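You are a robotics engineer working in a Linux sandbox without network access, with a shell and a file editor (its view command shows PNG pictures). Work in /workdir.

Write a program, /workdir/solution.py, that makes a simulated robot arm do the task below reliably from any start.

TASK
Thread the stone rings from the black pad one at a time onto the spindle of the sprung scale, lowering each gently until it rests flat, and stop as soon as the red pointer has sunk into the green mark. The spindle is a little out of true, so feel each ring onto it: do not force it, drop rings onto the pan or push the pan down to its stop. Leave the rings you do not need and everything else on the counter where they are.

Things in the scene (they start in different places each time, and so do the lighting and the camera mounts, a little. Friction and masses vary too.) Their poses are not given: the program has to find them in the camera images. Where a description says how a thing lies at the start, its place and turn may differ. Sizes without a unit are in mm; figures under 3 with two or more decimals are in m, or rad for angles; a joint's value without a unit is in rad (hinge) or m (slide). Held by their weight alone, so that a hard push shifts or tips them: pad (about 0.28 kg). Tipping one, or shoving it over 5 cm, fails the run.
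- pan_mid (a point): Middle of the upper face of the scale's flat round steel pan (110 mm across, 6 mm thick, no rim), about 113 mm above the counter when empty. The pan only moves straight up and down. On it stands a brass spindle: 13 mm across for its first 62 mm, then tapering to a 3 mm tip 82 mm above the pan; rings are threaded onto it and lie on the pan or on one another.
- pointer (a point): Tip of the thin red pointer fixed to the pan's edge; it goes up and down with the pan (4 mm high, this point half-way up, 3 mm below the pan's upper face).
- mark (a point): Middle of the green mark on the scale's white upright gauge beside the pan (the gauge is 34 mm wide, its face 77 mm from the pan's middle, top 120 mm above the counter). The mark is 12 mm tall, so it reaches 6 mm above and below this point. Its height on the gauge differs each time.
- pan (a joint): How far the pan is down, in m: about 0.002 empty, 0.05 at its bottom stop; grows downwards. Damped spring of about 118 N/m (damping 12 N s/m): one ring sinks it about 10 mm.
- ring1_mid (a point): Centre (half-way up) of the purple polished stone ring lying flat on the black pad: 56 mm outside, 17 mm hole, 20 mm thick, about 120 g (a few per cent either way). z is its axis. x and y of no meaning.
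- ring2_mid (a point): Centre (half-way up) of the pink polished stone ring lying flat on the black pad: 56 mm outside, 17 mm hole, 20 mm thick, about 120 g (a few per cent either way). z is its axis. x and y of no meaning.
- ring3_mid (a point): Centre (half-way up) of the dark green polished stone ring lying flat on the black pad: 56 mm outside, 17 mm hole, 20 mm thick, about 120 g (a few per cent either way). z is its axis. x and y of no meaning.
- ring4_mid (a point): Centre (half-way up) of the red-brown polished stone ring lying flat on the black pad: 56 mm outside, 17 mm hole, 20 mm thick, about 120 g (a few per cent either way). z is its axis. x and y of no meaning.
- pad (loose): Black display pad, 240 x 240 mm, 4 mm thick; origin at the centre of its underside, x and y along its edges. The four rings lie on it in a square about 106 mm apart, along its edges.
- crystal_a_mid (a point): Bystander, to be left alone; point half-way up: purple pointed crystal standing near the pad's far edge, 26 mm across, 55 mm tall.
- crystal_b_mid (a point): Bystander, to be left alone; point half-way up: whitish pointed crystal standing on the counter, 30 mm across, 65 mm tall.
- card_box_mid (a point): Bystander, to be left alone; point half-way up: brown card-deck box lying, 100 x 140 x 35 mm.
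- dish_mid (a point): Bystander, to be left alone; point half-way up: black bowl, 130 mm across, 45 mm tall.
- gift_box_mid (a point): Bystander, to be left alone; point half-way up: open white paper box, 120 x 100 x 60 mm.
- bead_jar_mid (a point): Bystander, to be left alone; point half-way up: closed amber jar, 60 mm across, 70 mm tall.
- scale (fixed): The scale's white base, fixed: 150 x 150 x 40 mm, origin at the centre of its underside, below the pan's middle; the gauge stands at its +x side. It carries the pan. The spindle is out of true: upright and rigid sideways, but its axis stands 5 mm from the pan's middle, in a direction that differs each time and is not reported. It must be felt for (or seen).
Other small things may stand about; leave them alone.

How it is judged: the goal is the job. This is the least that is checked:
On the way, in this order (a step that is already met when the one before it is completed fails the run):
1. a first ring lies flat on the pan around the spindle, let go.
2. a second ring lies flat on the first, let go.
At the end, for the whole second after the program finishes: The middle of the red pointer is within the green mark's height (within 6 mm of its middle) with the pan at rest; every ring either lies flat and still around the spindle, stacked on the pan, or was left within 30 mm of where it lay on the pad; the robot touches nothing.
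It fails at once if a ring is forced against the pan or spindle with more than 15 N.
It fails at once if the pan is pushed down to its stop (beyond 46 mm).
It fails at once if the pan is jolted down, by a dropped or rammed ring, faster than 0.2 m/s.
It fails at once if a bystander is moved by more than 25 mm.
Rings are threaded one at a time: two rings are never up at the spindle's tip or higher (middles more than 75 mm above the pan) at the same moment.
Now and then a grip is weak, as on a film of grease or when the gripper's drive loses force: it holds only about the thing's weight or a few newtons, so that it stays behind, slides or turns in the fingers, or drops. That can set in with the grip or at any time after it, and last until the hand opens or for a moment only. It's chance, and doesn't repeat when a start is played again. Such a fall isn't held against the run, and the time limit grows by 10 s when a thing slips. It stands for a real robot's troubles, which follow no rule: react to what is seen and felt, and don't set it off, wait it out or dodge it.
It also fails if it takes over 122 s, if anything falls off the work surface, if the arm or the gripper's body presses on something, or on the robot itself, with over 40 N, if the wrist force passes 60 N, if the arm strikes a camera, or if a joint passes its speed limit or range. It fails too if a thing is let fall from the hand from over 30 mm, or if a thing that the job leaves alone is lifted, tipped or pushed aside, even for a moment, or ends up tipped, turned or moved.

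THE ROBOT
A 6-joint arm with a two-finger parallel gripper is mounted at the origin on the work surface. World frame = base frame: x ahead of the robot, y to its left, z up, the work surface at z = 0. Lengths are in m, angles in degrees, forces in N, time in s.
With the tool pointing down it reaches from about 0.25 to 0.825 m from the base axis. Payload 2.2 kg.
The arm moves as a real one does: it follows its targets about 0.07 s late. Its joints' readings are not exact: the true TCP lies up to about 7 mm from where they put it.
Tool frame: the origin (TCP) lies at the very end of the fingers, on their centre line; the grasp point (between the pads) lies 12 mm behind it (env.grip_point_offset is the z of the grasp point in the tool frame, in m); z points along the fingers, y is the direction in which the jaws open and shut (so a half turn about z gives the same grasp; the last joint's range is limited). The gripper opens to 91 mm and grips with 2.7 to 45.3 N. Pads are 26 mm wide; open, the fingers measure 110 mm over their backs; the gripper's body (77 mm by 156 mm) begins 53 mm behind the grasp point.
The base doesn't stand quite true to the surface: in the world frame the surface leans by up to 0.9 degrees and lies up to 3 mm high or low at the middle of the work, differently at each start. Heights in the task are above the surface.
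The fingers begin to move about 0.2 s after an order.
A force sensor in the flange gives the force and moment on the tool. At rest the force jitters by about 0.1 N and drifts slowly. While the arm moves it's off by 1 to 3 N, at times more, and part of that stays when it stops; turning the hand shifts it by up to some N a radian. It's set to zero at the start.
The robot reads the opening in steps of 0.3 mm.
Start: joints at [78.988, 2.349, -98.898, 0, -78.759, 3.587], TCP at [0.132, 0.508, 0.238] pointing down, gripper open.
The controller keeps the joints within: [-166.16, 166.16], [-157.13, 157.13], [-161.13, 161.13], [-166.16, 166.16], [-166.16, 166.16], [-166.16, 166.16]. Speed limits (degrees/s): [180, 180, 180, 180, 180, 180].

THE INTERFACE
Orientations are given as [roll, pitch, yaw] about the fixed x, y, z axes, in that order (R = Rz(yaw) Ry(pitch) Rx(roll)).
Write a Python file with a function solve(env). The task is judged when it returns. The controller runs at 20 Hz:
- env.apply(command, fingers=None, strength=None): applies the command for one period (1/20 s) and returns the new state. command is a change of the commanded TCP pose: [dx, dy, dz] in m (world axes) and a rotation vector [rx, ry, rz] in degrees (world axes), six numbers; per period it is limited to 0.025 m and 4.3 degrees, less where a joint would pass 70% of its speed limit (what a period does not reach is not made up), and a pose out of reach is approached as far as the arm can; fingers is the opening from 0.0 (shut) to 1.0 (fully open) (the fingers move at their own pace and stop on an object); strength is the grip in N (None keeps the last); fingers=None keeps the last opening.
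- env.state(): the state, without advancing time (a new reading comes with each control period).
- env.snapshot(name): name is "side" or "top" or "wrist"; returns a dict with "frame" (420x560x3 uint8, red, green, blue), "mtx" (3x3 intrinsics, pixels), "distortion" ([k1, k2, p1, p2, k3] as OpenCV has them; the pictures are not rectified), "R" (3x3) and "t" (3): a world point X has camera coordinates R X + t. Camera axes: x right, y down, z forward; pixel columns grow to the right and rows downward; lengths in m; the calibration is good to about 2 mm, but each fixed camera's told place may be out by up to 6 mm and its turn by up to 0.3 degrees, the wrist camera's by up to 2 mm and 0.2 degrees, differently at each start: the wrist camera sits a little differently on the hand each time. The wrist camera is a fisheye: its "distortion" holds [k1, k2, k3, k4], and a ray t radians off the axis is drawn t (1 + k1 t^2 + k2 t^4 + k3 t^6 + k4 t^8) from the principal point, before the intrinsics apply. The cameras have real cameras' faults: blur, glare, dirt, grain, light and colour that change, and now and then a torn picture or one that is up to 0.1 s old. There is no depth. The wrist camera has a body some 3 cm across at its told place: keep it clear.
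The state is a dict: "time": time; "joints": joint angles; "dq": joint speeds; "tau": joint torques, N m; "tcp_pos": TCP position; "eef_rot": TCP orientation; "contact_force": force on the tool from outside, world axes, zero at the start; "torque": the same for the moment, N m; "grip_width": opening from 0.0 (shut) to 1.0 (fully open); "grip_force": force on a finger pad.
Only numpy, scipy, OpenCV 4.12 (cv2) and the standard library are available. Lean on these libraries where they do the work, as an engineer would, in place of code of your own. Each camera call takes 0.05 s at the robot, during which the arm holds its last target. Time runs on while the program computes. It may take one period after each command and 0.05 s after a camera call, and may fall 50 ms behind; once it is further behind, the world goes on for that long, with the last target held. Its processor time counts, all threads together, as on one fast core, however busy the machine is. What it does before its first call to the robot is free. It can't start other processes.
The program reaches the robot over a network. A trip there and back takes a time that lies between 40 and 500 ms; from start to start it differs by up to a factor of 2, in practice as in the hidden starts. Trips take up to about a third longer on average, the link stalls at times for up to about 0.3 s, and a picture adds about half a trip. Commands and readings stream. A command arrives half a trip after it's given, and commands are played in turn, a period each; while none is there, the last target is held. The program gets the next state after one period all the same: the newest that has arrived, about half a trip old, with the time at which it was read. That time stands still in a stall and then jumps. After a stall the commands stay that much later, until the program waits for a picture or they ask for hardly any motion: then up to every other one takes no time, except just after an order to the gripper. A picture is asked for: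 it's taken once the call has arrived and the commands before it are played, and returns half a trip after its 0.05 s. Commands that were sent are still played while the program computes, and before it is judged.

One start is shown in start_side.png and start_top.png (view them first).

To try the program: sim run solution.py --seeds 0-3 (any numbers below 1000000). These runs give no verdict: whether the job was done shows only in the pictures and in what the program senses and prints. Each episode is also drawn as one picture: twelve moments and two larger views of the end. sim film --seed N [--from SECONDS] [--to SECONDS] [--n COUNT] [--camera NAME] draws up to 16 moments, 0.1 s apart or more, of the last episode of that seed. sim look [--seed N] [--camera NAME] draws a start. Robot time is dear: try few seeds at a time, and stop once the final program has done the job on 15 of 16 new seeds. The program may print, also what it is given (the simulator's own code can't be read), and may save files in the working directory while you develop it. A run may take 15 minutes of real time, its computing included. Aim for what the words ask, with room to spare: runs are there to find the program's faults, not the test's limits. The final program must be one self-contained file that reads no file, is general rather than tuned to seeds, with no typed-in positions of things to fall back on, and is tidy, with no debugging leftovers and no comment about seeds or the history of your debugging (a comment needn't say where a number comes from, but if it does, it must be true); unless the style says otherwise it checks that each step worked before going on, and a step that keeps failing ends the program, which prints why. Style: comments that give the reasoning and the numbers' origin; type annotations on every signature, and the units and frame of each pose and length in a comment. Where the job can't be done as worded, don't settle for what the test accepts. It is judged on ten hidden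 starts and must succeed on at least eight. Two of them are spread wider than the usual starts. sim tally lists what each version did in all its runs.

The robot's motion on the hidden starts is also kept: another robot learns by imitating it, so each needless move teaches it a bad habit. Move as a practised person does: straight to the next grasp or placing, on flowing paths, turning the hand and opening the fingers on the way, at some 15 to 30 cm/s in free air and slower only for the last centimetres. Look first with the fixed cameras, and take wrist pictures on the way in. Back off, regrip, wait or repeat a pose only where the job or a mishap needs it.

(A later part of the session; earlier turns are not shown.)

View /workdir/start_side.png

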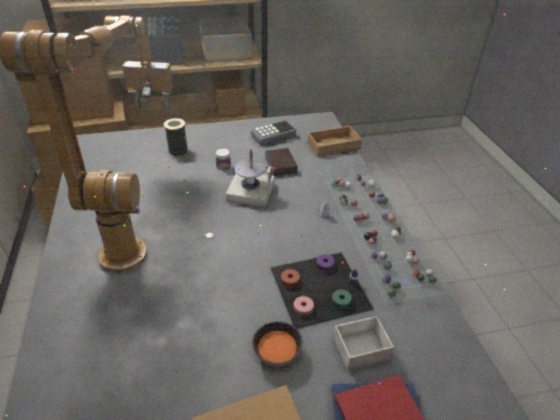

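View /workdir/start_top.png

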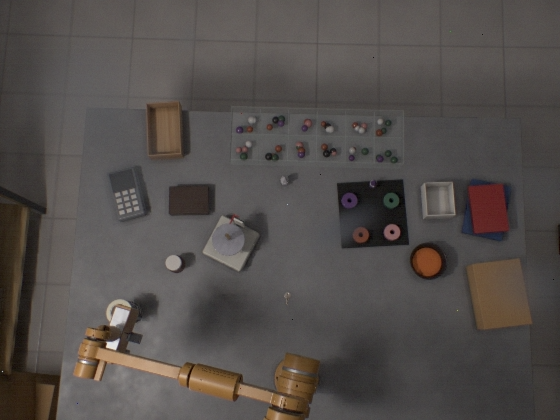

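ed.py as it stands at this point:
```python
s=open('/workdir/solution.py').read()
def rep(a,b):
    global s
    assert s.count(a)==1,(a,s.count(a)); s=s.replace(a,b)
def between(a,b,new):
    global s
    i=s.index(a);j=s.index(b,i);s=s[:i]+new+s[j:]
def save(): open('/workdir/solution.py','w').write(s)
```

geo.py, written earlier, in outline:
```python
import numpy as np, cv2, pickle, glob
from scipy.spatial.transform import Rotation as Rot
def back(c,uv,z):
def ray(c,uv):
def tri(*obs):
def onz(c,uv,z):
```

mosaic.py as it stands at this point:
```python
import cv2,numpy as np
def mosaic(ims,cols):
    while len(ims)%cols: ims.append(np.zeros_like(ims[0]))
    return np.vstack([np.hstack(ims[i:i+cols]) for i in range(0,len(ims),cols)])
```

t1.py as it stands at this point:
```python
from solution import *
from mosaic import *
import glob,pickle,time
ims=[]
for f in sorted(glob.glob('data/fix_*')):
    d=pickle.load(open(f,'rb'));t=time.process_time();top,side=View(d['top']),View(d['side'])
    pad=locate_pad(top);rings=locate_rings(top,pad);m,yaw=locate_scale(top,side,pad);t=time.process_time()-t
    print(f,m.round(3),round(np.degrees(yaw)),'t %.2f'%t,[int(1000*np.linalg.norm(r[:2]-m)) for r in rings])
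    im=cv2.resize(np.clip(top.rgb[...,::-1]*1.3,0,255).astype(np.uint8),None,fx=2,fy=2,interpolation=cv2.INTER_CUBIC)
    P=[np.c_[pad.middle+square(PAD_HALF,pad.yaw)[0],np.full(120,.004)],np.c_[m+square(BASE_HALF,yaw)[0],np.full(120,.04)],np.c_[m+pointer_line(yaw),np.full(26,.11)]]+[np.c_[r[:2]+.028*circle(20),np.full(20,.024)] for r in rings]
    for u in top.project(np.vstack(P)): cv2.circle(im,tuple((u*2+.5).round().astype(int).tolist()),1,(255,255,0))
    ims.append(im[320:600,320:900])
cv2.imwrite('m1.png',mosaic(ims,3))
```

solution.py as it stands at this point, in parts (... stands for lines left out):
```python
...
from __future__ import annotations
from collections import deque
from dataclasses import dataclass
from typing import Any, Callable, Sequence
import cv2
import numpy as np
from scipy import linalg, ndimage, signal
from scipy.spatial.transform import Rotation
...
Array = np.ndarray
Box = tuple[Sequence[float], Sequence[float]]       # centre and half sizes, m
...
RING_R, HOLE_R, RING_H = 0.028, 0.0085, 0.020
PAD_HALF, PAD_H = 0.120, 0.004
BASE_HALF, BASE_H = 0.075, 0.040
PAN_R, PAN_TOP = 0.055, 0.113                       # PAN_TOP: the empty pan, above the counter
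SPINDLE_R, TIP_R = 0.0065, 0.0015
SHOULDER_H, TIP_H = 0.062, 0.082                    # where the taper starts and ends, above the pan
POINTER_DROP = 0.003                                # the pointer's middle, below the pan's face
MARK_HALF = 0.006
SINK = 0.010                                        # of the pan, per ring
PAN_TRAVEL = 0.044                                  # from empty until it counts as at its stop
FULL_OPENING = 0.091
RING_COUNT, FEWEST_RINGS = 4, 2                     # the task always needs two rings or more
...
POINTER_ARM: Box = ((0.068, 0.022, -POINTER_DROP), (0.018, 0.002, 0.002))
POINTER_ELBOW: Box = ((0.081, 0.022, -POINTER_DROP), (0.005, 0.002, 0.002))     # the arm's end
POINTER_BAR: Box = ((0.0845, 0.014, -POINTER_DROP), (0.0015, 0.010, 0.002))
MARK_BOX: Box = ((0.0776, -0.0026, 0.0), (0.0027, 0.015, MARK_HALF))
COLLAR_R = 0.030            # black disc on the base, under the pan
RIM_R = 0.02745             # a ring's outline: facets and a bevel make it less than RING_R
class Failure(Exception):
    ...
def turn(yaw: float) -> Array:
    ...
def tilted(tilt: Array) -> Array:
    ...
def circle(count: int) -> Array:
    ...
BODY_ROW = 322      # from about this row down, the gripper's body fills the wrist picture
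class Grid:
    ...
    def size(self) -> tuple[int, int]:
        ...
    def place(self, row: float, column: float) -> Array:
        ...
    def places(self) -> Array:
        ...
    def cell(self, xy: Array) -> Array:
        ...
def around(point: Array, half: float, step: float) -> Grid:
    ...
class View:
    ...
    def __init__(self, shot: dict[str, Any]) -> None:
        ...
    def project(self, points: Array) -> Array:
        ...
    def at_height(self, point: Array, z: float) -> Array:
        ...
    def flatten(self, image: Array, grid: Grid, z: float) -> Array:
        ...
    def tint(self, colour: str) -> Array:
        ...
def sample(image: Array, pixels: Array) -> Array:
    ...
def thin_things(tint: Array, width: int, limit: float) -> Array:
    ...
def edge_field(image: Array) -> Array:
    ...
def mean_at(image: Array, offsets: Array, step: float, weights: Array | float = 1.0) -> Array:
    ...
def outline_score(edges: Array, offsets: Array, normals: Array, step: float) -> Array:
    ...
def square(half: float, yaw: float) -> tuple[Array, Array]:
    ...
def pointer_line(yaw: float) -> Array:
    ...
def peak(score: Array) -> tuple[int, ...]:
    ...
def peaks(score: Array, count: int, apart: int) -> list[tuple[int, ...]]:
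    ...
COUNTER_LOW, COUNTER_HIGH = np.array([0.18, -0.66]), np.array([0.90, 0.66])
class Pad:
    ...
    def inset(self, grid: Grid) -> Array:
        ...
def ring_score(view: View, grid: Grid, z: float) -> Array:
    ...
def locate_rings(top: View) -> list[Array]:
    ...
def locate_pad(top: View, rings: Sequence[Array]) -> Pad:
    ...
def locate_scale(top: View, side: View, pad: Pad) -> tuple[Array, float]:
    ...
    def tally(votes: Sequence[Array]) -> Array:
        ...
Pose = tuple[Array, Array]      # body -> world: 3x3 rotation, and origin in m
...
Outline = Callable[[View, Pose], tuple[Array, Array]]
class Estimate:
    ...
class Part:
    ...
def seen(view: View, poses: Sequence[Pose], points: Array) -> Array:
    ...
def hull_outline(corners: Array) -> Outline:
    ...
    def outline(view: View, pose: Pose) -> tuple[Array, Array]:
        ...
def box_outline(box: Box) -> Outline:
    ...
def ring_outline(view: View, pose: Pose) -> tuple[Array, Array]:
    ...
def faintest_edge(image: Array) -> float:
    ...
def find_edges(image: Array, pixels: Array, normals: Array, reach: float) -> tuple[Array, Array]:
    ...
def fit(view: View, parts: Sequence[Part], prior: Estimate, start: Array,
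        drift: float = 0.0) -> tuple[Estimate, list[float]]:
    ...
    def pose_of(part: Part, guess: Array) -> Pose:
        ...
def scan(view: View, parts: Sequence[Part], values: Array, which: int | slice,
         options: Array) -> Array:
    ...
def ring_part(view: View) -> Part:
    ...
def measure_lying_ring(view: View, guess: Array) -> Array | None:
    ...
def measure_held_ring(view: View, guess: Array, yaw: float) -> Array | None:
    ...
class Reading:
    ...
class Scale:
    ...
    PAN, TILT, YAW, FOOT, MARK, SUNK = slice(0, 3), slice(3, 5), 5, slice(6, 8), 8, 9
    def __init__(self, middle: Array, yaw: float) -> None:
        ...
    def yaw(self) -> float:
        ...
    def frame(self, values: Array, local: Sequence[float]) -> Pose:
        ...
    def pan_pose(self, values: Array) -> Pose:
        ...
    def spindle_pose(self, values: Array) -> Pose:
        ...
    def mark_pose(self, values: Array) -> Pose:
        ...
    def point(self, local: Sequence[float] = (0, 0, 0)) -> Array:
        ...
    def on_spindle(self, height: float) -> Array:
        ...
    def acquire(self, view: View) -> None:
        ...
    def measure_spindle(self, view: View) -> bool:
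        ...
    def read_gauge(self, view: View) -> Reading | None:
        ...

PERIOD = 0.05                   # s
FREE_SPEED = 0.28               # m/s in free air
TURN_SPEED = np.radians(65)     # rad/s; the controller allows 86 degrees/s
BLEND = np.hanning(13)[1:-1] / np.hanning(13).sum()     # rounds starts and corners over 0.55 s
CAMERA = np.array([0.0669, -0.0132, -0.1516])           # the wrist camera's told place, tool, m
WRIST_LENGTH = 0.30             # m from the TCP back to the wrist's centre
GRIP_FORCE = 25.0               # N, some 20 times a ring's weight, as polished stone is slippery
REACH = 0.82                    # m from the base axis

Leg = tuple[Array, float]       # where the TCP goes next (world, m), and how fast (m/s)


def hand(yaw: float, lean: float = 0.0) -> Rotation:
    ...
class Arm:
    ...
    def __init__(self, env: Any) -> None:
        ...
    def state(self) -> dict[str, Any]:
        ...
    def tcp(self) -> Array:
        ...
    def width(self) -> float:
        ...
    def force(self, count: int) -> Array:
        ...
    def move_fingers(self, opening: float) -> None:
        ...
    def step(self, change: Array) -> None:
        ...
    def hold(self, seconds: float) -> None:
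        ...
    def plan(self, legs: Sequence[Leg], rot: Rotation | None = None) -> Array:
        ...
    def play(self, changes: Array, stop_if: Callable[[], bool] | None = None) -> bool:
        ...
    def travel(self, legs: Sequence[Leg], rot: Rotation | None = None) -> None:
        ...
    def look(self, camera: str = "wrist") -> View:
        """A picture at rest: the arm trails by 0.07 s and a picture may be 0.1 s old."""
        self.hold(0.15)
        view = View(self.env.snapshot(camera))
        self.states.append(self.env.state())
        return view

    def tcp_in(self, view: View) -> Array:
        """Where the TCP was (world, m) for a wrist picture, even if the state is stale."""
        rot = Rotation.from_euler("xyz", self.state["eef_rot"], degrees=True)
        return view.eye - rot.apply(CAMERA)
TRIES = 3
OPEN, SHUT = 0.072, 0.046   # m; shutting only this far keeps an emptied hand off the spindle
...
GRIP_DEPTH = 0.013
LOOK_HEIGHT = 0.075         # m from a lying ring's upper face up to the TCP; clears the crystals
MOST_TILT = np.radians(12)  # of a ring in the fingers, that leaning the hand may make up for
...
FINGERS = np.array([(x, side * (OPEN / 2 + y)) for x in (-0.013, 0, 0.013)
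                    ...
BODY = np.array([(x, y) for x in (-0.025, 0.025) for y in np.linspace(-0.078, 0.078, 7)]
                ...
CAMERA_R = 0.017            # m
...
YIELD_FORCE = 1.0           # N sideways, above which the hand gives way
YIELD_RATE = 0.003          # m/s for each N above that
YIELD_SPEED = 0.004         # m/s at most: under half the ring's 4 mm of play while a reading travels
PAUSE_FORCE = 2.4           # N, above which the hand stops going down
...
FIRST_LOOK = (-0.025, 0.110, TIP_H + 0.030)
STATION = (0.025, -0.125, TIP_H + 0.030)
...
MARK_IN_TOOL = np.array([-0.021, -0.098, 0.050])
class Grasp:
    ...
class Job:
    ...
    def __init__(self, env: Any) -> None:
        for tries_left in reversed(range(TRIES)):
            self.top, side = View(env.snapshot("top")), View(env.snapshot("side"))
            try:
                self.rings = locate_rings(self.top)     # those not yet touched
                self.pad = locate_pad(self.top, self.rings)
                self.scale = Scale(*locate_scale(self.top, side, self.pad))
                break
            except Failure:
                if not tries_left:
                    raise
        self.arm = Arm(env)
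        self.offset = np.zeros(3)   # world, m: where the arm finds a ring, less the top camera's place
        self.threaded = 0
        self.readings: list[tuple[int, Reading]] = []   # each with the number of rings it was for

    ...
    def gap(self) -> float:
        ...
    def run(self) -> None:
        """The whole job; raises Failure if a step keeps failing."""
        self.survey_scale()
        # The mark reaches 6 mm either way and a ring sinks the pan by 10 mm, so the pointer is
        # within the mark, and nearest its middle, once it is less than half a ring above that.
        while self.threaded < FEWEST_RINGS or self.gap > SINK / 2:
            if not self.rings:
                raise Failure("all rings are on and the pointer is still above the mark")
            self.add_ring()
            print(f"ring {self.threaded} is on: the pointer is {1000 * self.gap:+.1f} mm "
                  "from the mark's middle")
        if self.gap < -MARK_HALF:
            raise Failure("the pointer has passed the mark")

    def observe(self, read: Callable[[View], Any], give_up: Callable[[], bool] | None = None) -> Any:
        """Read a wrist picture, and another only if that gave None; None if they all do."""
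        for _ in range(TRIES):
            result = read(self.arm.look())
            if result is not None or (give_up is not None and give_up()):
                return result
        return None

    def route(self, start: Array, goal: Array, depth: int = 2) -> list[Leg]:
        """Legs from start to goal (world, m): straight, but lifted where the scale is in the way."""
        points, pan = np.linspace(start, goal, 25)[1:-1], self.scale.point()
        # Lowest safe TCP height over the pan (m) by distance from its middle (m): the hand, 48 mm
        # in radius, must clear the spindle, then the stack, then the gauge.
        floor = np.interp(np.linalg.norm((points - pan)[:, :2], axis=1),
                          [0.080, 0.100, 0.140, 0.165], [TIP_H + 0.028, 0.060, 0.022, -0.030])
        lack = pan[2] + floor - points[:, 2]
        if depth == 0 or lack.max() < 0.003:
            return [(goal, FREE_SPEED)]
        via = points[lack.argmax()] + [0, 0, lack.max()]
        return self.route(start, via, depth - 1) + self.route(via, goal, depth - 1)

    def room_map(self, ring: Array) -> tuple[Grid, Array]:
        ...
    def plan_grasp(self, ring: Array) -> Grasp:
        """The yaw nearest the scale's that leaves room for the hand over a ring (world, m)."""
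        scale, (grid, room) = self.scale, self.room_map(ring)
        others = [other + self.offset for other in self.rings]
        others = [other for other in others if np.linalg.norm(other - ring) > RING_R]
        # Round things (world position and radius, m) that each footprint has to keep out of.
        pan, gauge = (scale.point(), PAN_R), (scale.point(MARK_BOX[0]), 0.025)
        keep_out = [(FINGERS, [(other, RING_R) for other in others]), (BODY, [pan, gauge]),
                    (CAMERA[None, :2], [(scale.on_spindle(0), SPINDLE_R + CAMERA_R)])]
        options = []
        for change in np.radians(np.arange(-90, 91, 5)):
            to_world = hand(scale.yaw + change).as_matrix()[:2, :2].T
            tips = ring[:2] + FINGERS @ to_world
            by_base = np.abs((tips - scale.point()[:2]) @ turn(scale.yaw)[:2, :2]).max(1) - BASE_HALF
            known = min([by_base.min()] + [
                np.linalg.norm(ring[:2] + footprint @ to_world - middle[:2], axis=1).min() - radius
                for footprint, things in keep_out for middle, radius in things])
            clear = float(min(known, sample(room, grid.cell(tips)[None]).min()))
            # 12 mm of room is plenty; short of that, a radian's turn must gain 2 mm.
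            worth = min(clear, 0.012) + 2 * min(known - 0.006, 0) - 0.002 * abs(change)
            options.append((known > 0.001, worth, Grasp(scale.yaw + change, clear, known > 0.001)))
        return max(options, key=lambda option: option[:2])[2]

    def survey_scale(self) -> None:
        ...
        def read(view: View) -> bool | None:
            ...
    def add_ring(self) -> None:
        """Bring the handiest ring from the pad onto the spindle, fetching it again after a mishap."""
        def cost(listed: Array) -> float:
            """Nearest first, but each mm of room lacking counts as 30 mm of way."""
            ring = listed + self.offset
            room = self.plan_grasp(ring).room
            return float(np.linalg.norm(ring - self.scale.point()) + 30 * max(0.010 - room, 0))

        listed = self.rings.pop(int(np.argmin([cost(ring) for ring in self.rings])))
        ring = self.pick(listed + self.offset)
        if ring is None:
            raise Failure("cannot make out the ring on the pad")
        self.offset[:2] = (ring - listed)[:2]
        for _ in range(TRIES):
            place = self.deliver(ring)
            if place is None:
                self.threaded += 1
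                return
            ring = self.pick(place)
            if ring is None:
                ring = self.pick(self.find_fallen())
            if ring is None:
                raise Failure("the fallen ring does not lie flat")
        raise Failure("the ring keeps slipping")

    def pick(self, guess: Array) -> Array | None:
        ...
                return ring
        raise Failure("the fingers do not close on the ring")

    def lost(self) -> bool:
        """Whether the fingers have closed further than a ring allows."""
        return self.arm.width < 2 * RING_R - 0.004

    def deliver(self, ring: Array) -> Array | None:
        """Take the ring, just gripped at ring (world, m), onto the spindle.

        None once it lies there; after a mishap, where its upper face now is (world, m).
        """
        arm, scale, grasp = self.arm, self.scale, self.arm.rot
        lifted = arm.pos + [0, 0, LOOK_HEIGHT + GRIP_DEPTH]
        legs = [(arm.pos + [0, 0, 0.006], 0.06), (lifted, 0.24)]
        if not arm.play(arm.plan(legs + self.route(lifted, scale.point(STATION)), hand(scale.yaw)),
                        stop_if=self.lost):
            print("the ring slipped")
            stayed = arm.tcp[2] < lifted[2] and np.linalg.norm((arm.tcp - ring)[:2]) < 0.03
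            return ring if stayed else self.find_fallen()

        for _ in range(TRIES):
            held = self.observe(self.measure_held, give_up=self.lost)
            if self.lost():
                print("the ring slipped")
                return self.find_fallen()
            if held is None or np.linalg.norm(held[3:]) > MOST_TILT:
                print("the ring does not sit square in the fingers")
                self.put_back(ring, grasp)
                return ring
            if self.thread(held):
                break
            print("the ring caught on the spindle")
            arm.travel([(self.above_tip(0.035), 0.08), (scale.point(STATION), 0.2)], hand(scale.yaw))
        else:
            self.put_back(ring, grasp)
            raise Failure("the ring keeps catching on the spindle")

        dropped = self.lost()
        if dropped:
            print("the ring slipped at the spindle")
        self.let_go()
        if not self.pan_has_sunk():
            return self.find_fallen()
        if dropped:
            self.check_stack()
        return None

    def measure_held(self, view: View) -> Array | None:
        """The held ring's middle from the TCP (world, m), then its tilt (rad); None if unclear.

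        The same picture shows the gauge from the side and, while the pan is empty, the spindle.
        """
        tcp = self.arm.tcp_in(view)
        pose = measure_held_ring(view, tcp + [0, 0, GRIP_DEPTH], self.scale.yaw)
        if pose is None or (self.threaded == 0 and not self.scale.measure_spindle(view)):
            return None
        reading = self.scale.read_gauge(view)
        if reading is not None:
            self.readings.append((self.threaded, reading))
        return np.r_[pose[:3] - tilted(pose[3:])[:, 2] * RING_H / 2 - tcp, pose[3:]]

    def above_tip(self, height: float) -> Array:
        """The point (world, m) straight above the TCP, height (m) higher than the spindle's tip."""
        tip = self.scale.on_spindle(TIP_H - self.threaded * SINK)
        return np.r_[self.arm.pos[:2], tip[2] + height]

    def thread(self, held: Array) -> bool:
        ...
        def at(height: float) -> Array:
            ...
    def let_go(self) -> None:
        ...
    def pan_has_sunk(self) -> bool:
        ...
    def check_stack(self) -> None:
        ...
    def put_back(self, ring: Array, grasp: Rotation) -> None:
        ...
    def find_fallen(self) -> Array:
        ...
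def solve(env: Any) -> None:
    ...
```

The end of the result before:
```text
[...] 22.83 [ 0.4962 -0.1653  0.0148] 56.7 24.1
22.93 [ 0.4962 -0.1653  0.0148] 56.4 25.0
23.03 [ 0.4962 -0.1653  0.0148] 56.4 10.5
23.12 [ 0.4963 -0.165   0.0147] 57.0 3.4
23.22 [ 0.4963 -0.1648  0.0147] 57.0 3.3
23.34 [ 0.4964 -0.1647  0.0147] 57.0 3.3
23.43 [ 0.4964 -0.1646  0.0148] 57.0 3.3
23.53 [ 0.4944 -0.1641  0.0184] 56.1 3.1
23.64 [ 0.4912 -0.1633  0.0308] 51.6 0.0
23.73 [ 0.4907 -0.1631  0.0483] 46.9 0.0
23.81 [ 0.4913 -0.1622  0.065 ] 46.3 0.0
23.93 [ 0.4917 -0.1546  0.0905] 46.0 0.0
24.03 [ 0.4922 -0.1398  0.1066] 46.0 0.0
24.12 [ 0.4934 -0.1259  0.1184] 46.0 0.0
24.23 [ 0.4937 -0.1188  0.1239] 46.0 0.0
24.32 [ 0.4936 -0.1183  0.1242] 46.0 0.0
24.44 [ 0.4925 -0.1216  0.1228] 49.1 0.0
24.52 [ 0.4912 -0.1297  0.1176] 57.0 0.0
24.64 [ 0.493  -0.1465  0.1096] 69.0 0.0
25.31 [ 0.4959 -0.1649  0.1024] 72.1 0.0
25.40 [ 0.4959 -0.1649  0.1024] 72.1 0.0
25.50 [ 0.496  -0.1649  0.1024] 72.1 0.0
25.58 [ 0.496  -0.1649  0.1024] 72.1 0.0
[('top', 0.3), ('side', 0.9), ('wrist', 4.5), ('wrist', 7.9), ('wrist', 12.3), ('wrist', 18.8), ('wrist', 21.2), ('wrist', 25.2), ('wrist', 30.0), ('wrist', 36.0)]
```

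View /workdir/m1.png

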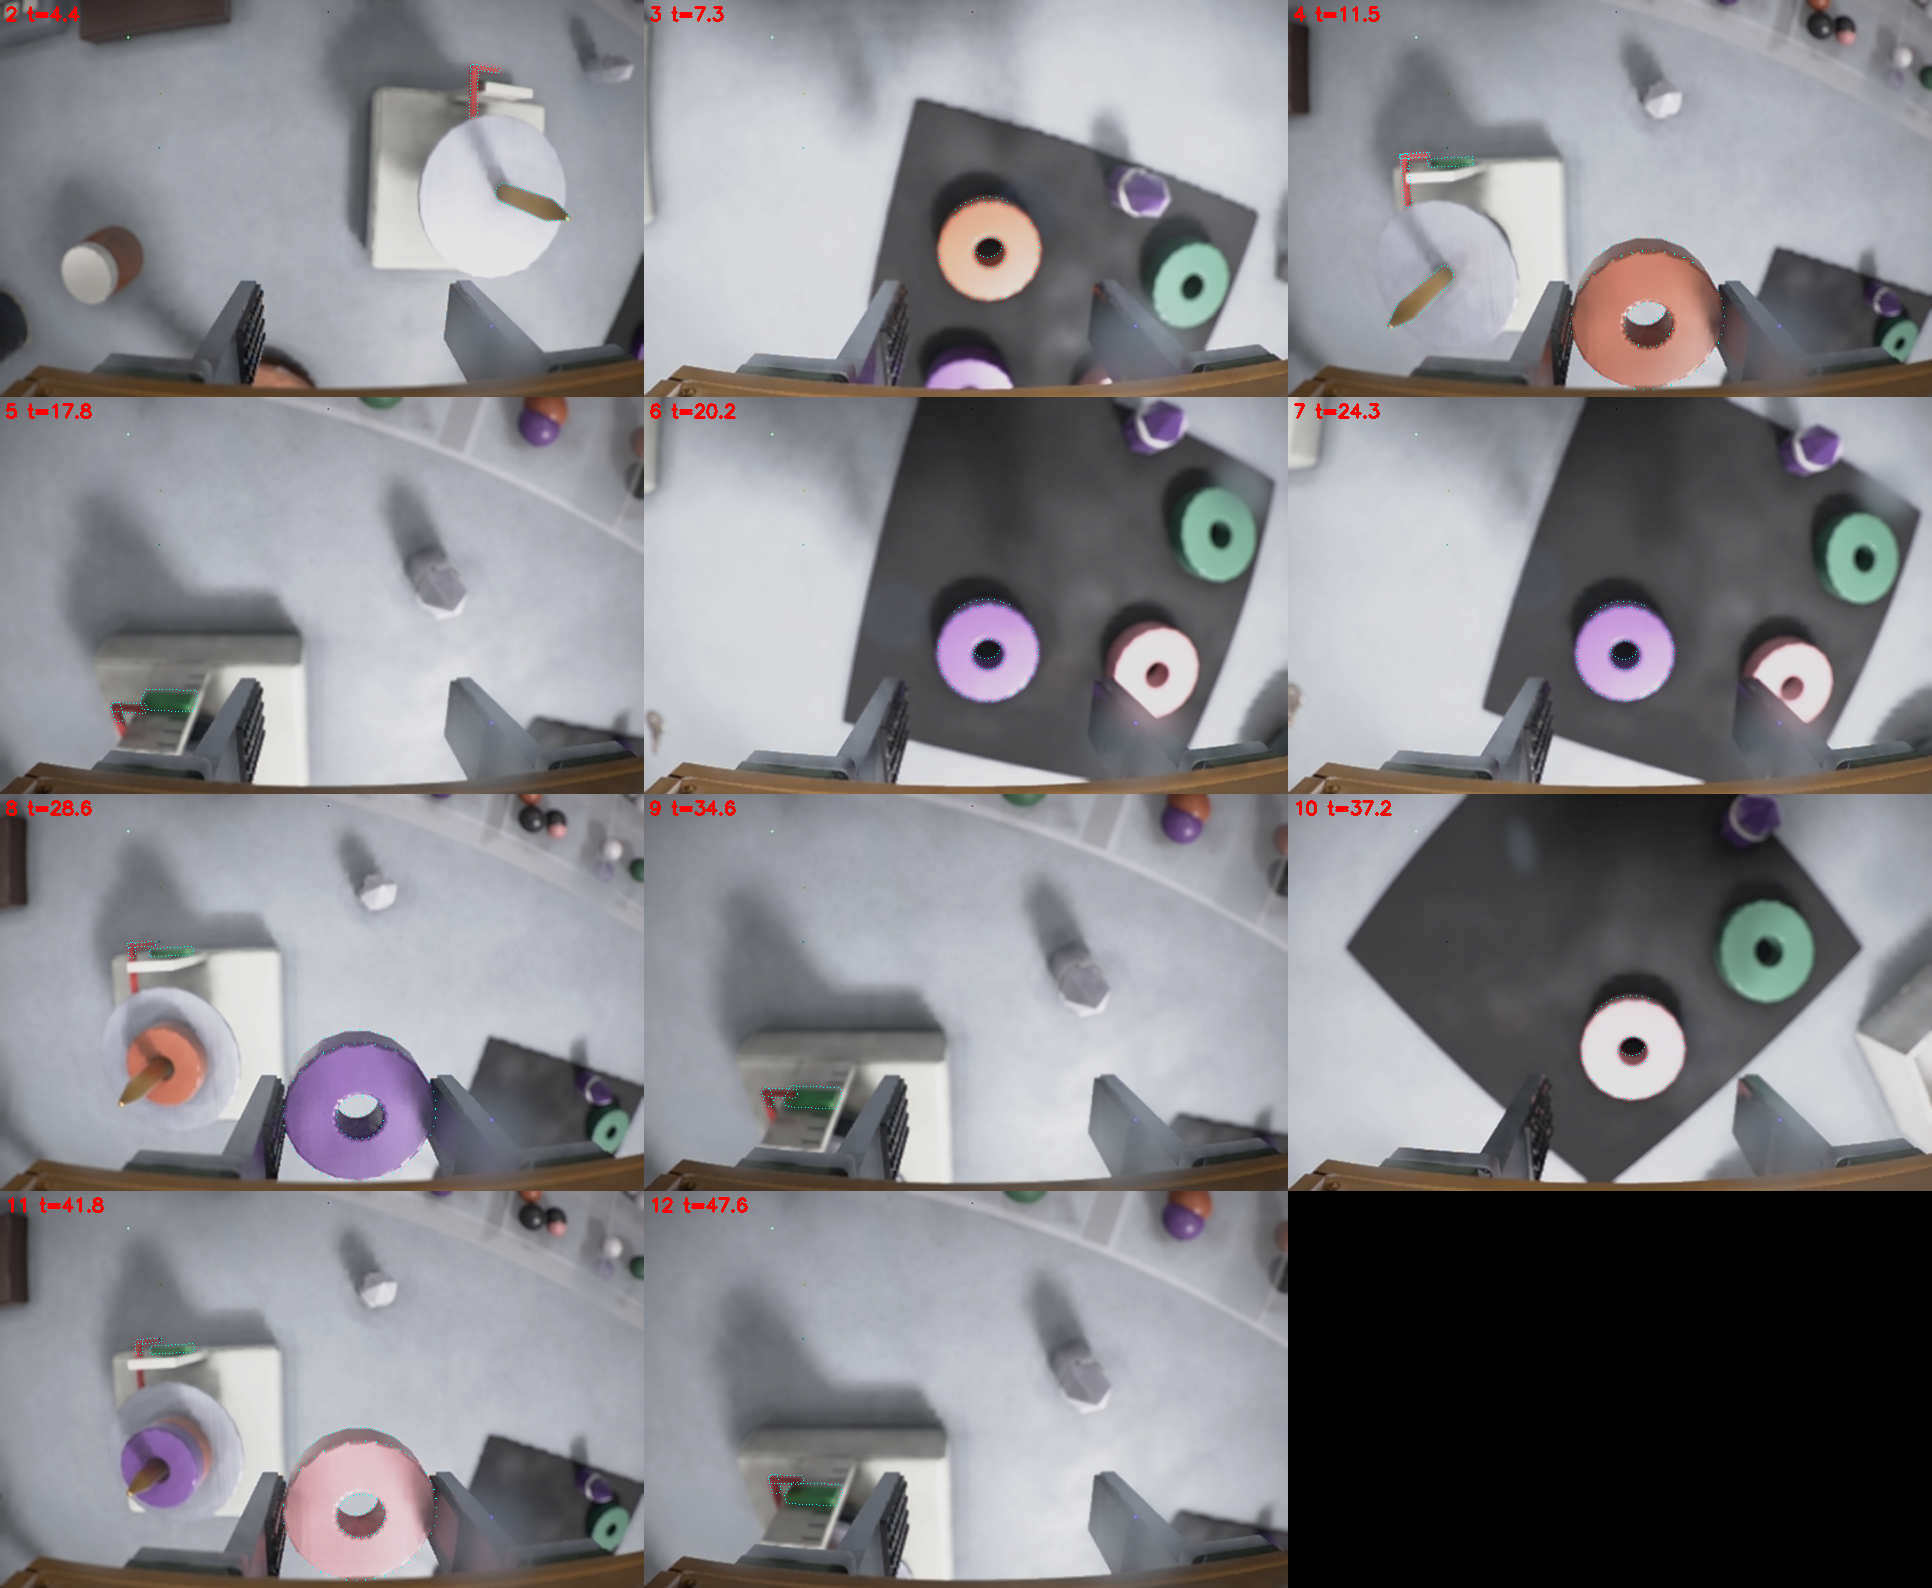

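```bash
cd /workdir; python3 - <<'E'
from ed import *
between('''        # The mark reaches 6 mm either way''','''            if not self.rings:''','''        while self.threaded < FEWEST_RINGS or self.needs_ring():
''')
between('    def observe(','    def route(','''    def needs_ring(self) -> bool:
        """Whether the pointer has yet to sink into the mark.

        The mark reaches 6 mm either way and a ring sinks the pan by 10 mm, so deciding at half a
        ring leaves 1 mm for error on both sides. The last ring takes the pan to within 4 mm of its
        stop, so it is added only if the pointer is outside the mark altogether.
        """
        return self.gap > (MARK_HALF if self.threaded == RING_COUNT - 1 else SINK / 2)

    def observe(self, read: Callable[[View], Any],
                give_up: Callable[[], bool] | None = None) -> Any:
        """Read a wrist picture, and another only if that gave None; None if they all do."""
        for attempt in range(TRIES):
            if attempt == TRIES - 1:    # so it was no torn picture: get out of the glare or dirt
                self.arm.travel([(self.arm.pos + [0, 0, 0.025], 0.15)])
            result = read(self.arm.look())
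            if result is not None or (give_up is not None and give_up()):
                return result
        return None

''')
rep('''        self.states.append(self.env.state())
        return view
''','''        self.states.append(self.env.state())
        # The controller does not make up for a command that it had to cut short.
        if camera == "wrist" and np.linalg.norm(self.tcp_in(view) - self.pos) > 0.008:
            self.hold(0.5)
            self.pos = self.tcp
        return view
''')
rep('''            to_world = hand(''','''            if abs(scale.yaw + change - np.arctan2(ring[1], ring[0])) > LAST_JOINT:
                continue
            to_world = hand(''')
rep("GRIP_FORCE = 25.0 ","LAST_JOINT = np.radians(155)    # rad that the hand may turn from the arm's plane; its range is 166\nGRIP_FORCE = 25.0 ")
rep("(lifted, 0.24)]","(lifted, 0.20)]")
rep('''            arm.travel([(self.above_tip(0.035), 0.08), (scale.point(STATION), 0.2)], hand(scale.yaw))
''','''            # Back off slowly: a brisk start swings the hand sideways by more than the ring's play.
            arm.travel([(self.above_tip(0.035), 0.05), (scale.point(STATION), 0.2)], hand(scale.yaw))
''')
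rep('''        for _ in range(TRIES):
            place = self.deliver(ring)''','''        for attempt in range(TRIES + 1):
            place = self.deliver(ring, regripped=attempt > 0)''')
rep('''            if ring is None:
                ring = self.pick(self.find_fallen())''','''            if ring is None:
                ring = self.pick(self.find_fallen())''')
rep("    def deliver(self, ring: Array) ->","    def deliver(self, ring: Array, regripped: bool) ->")
rep('''            if held is None or np.linalg''','''            if held is None and regripped:      # a fresh grip looks no clearer: it is the light
                held = np.array([0, 0, GRIP_DEPTH - RING_H / 2, 0, 0])
            if held is None or np.linalg''')
between('''        tcp = self.arm.tcp_in(view)
        pose = measure_held_ring''','    def above_tip','''        if self.threaded == 0 and not self.triangulated:
            self.triangulated = self.scale.measure_spindle(view)
        tcp = self.arm.tcp_in(view)
        pose = measure_held_ring(view, tcp + [0, 0, GRIP_DEPTH], self.scale.yaw)
        if pose is None:
            return None
        reading = self.scale.read_gauge(view)
        if reading is not None:
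            self.readings.append((self.threaded, reading))
        return np.r_[pose[:3] - tilted(pose[3:])[:, 2] * RING_H / 2 - tcp, pose[3:]]

''')
rep('''            if self.thread(held):
''','''            if self.threaded == 0 and not self.triangulated:
                # Failing this too, the first picture alone is close enough to feel the way.
                self.triangulated = bool(self.observe(lambda view: scale.measure_spindle(view) or None))
            if self.thread(held):
''')
rep('''        self.threaded = 0
''','''        self.triangulated = False   # whether the spindle has been seen from both sides
        self.threaded = 0
''')
save()
E
cat > rooms.py <<'E'
from solution import *
from geo import *;from mosaic import *
ims=[]
class Env:
    def __init__(s,d): s.d=d
    def snapshot(s,n): return s.d[n]
    def state(s): return dict(tcp_pos=np.zeros(3),eef_rot=[180,0,0])
for f in sorted(glob.glob('data/fix_*')):
    j=Job(Env(pickle.load(open(f,'rb'))));g=around(j.pad.middle,.19,.001);im=np.clip(j.top.flatten(j.top.rgb,g,.024)[...,::-1]*1.5,0,255).astype(np.uint8).copy();o=[]
    for r in j.rings:
        p=j.plan_grasp(r);o.append((round(np.degrees(p.yaw-j.scale.yaw)),round(p.room*1e3)));gg,room=j.room_map(r)
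        for u in g.cell(gg.places()[(room<0)&(room>-.002)&(np.linalg.norm(gg.places()-r[:2],axis=2)<.07)]): cv2.circle(im,tuple(u.astype(int).tolist()),0,(0,0,255))
        for u in g.cell(r[:2]+FINGERS@hand(p.yaw).as_matrix()[:2,:2].T): cv2.circle(im,tuple(u.astype(int).tolist()),2,(255,255,0),-1)
    print(f[9:14],o);ims.append(im)
cv2.imwrite('m1.png',mosaic(ims,5))
E
python3 rooms.py
```

View /workdir/m1.png

```text
12209 [(-30, 14), (-15, 12), (0, 30), (0, 27)]
19417 [(-35, 12), (60, 8), (-40, 13), (15, 14)]
23218 [(-30, 12), (-75, 14), (-55, 14), (-20, 15)]
33596 [(0, 6), (0, 26), (0, 18), (0, 17)]
36604 [(-15, 5), (15, 12), (25, 13), (10, 11)]
41380 [(0, 19), (10, 12), (0, 19), (-5, 3)]
52138 [(0, 23), (-50, 14), (65, 12), (20, 12)]
53209 [(30, 14), (0, 15), (45, 6), (0, 23)]
54089 [(0, 20), (-40, 12), (0, 31), (0, 37)]
64854 [(20, 12), (50, 15), (0, 21), (0, 23)]
71913 [(-40, 13), (0, 22), (-30, 14), (0, 27)]
72725 [(-60, 11), (0, 36), (0, 13), (-15, 13)]
85955 [(0, 24), (0, 20), (0, 27), (0, 32)]
96349 [(0, 26), (0, 36), (0, 13), (-60, 13)]
```

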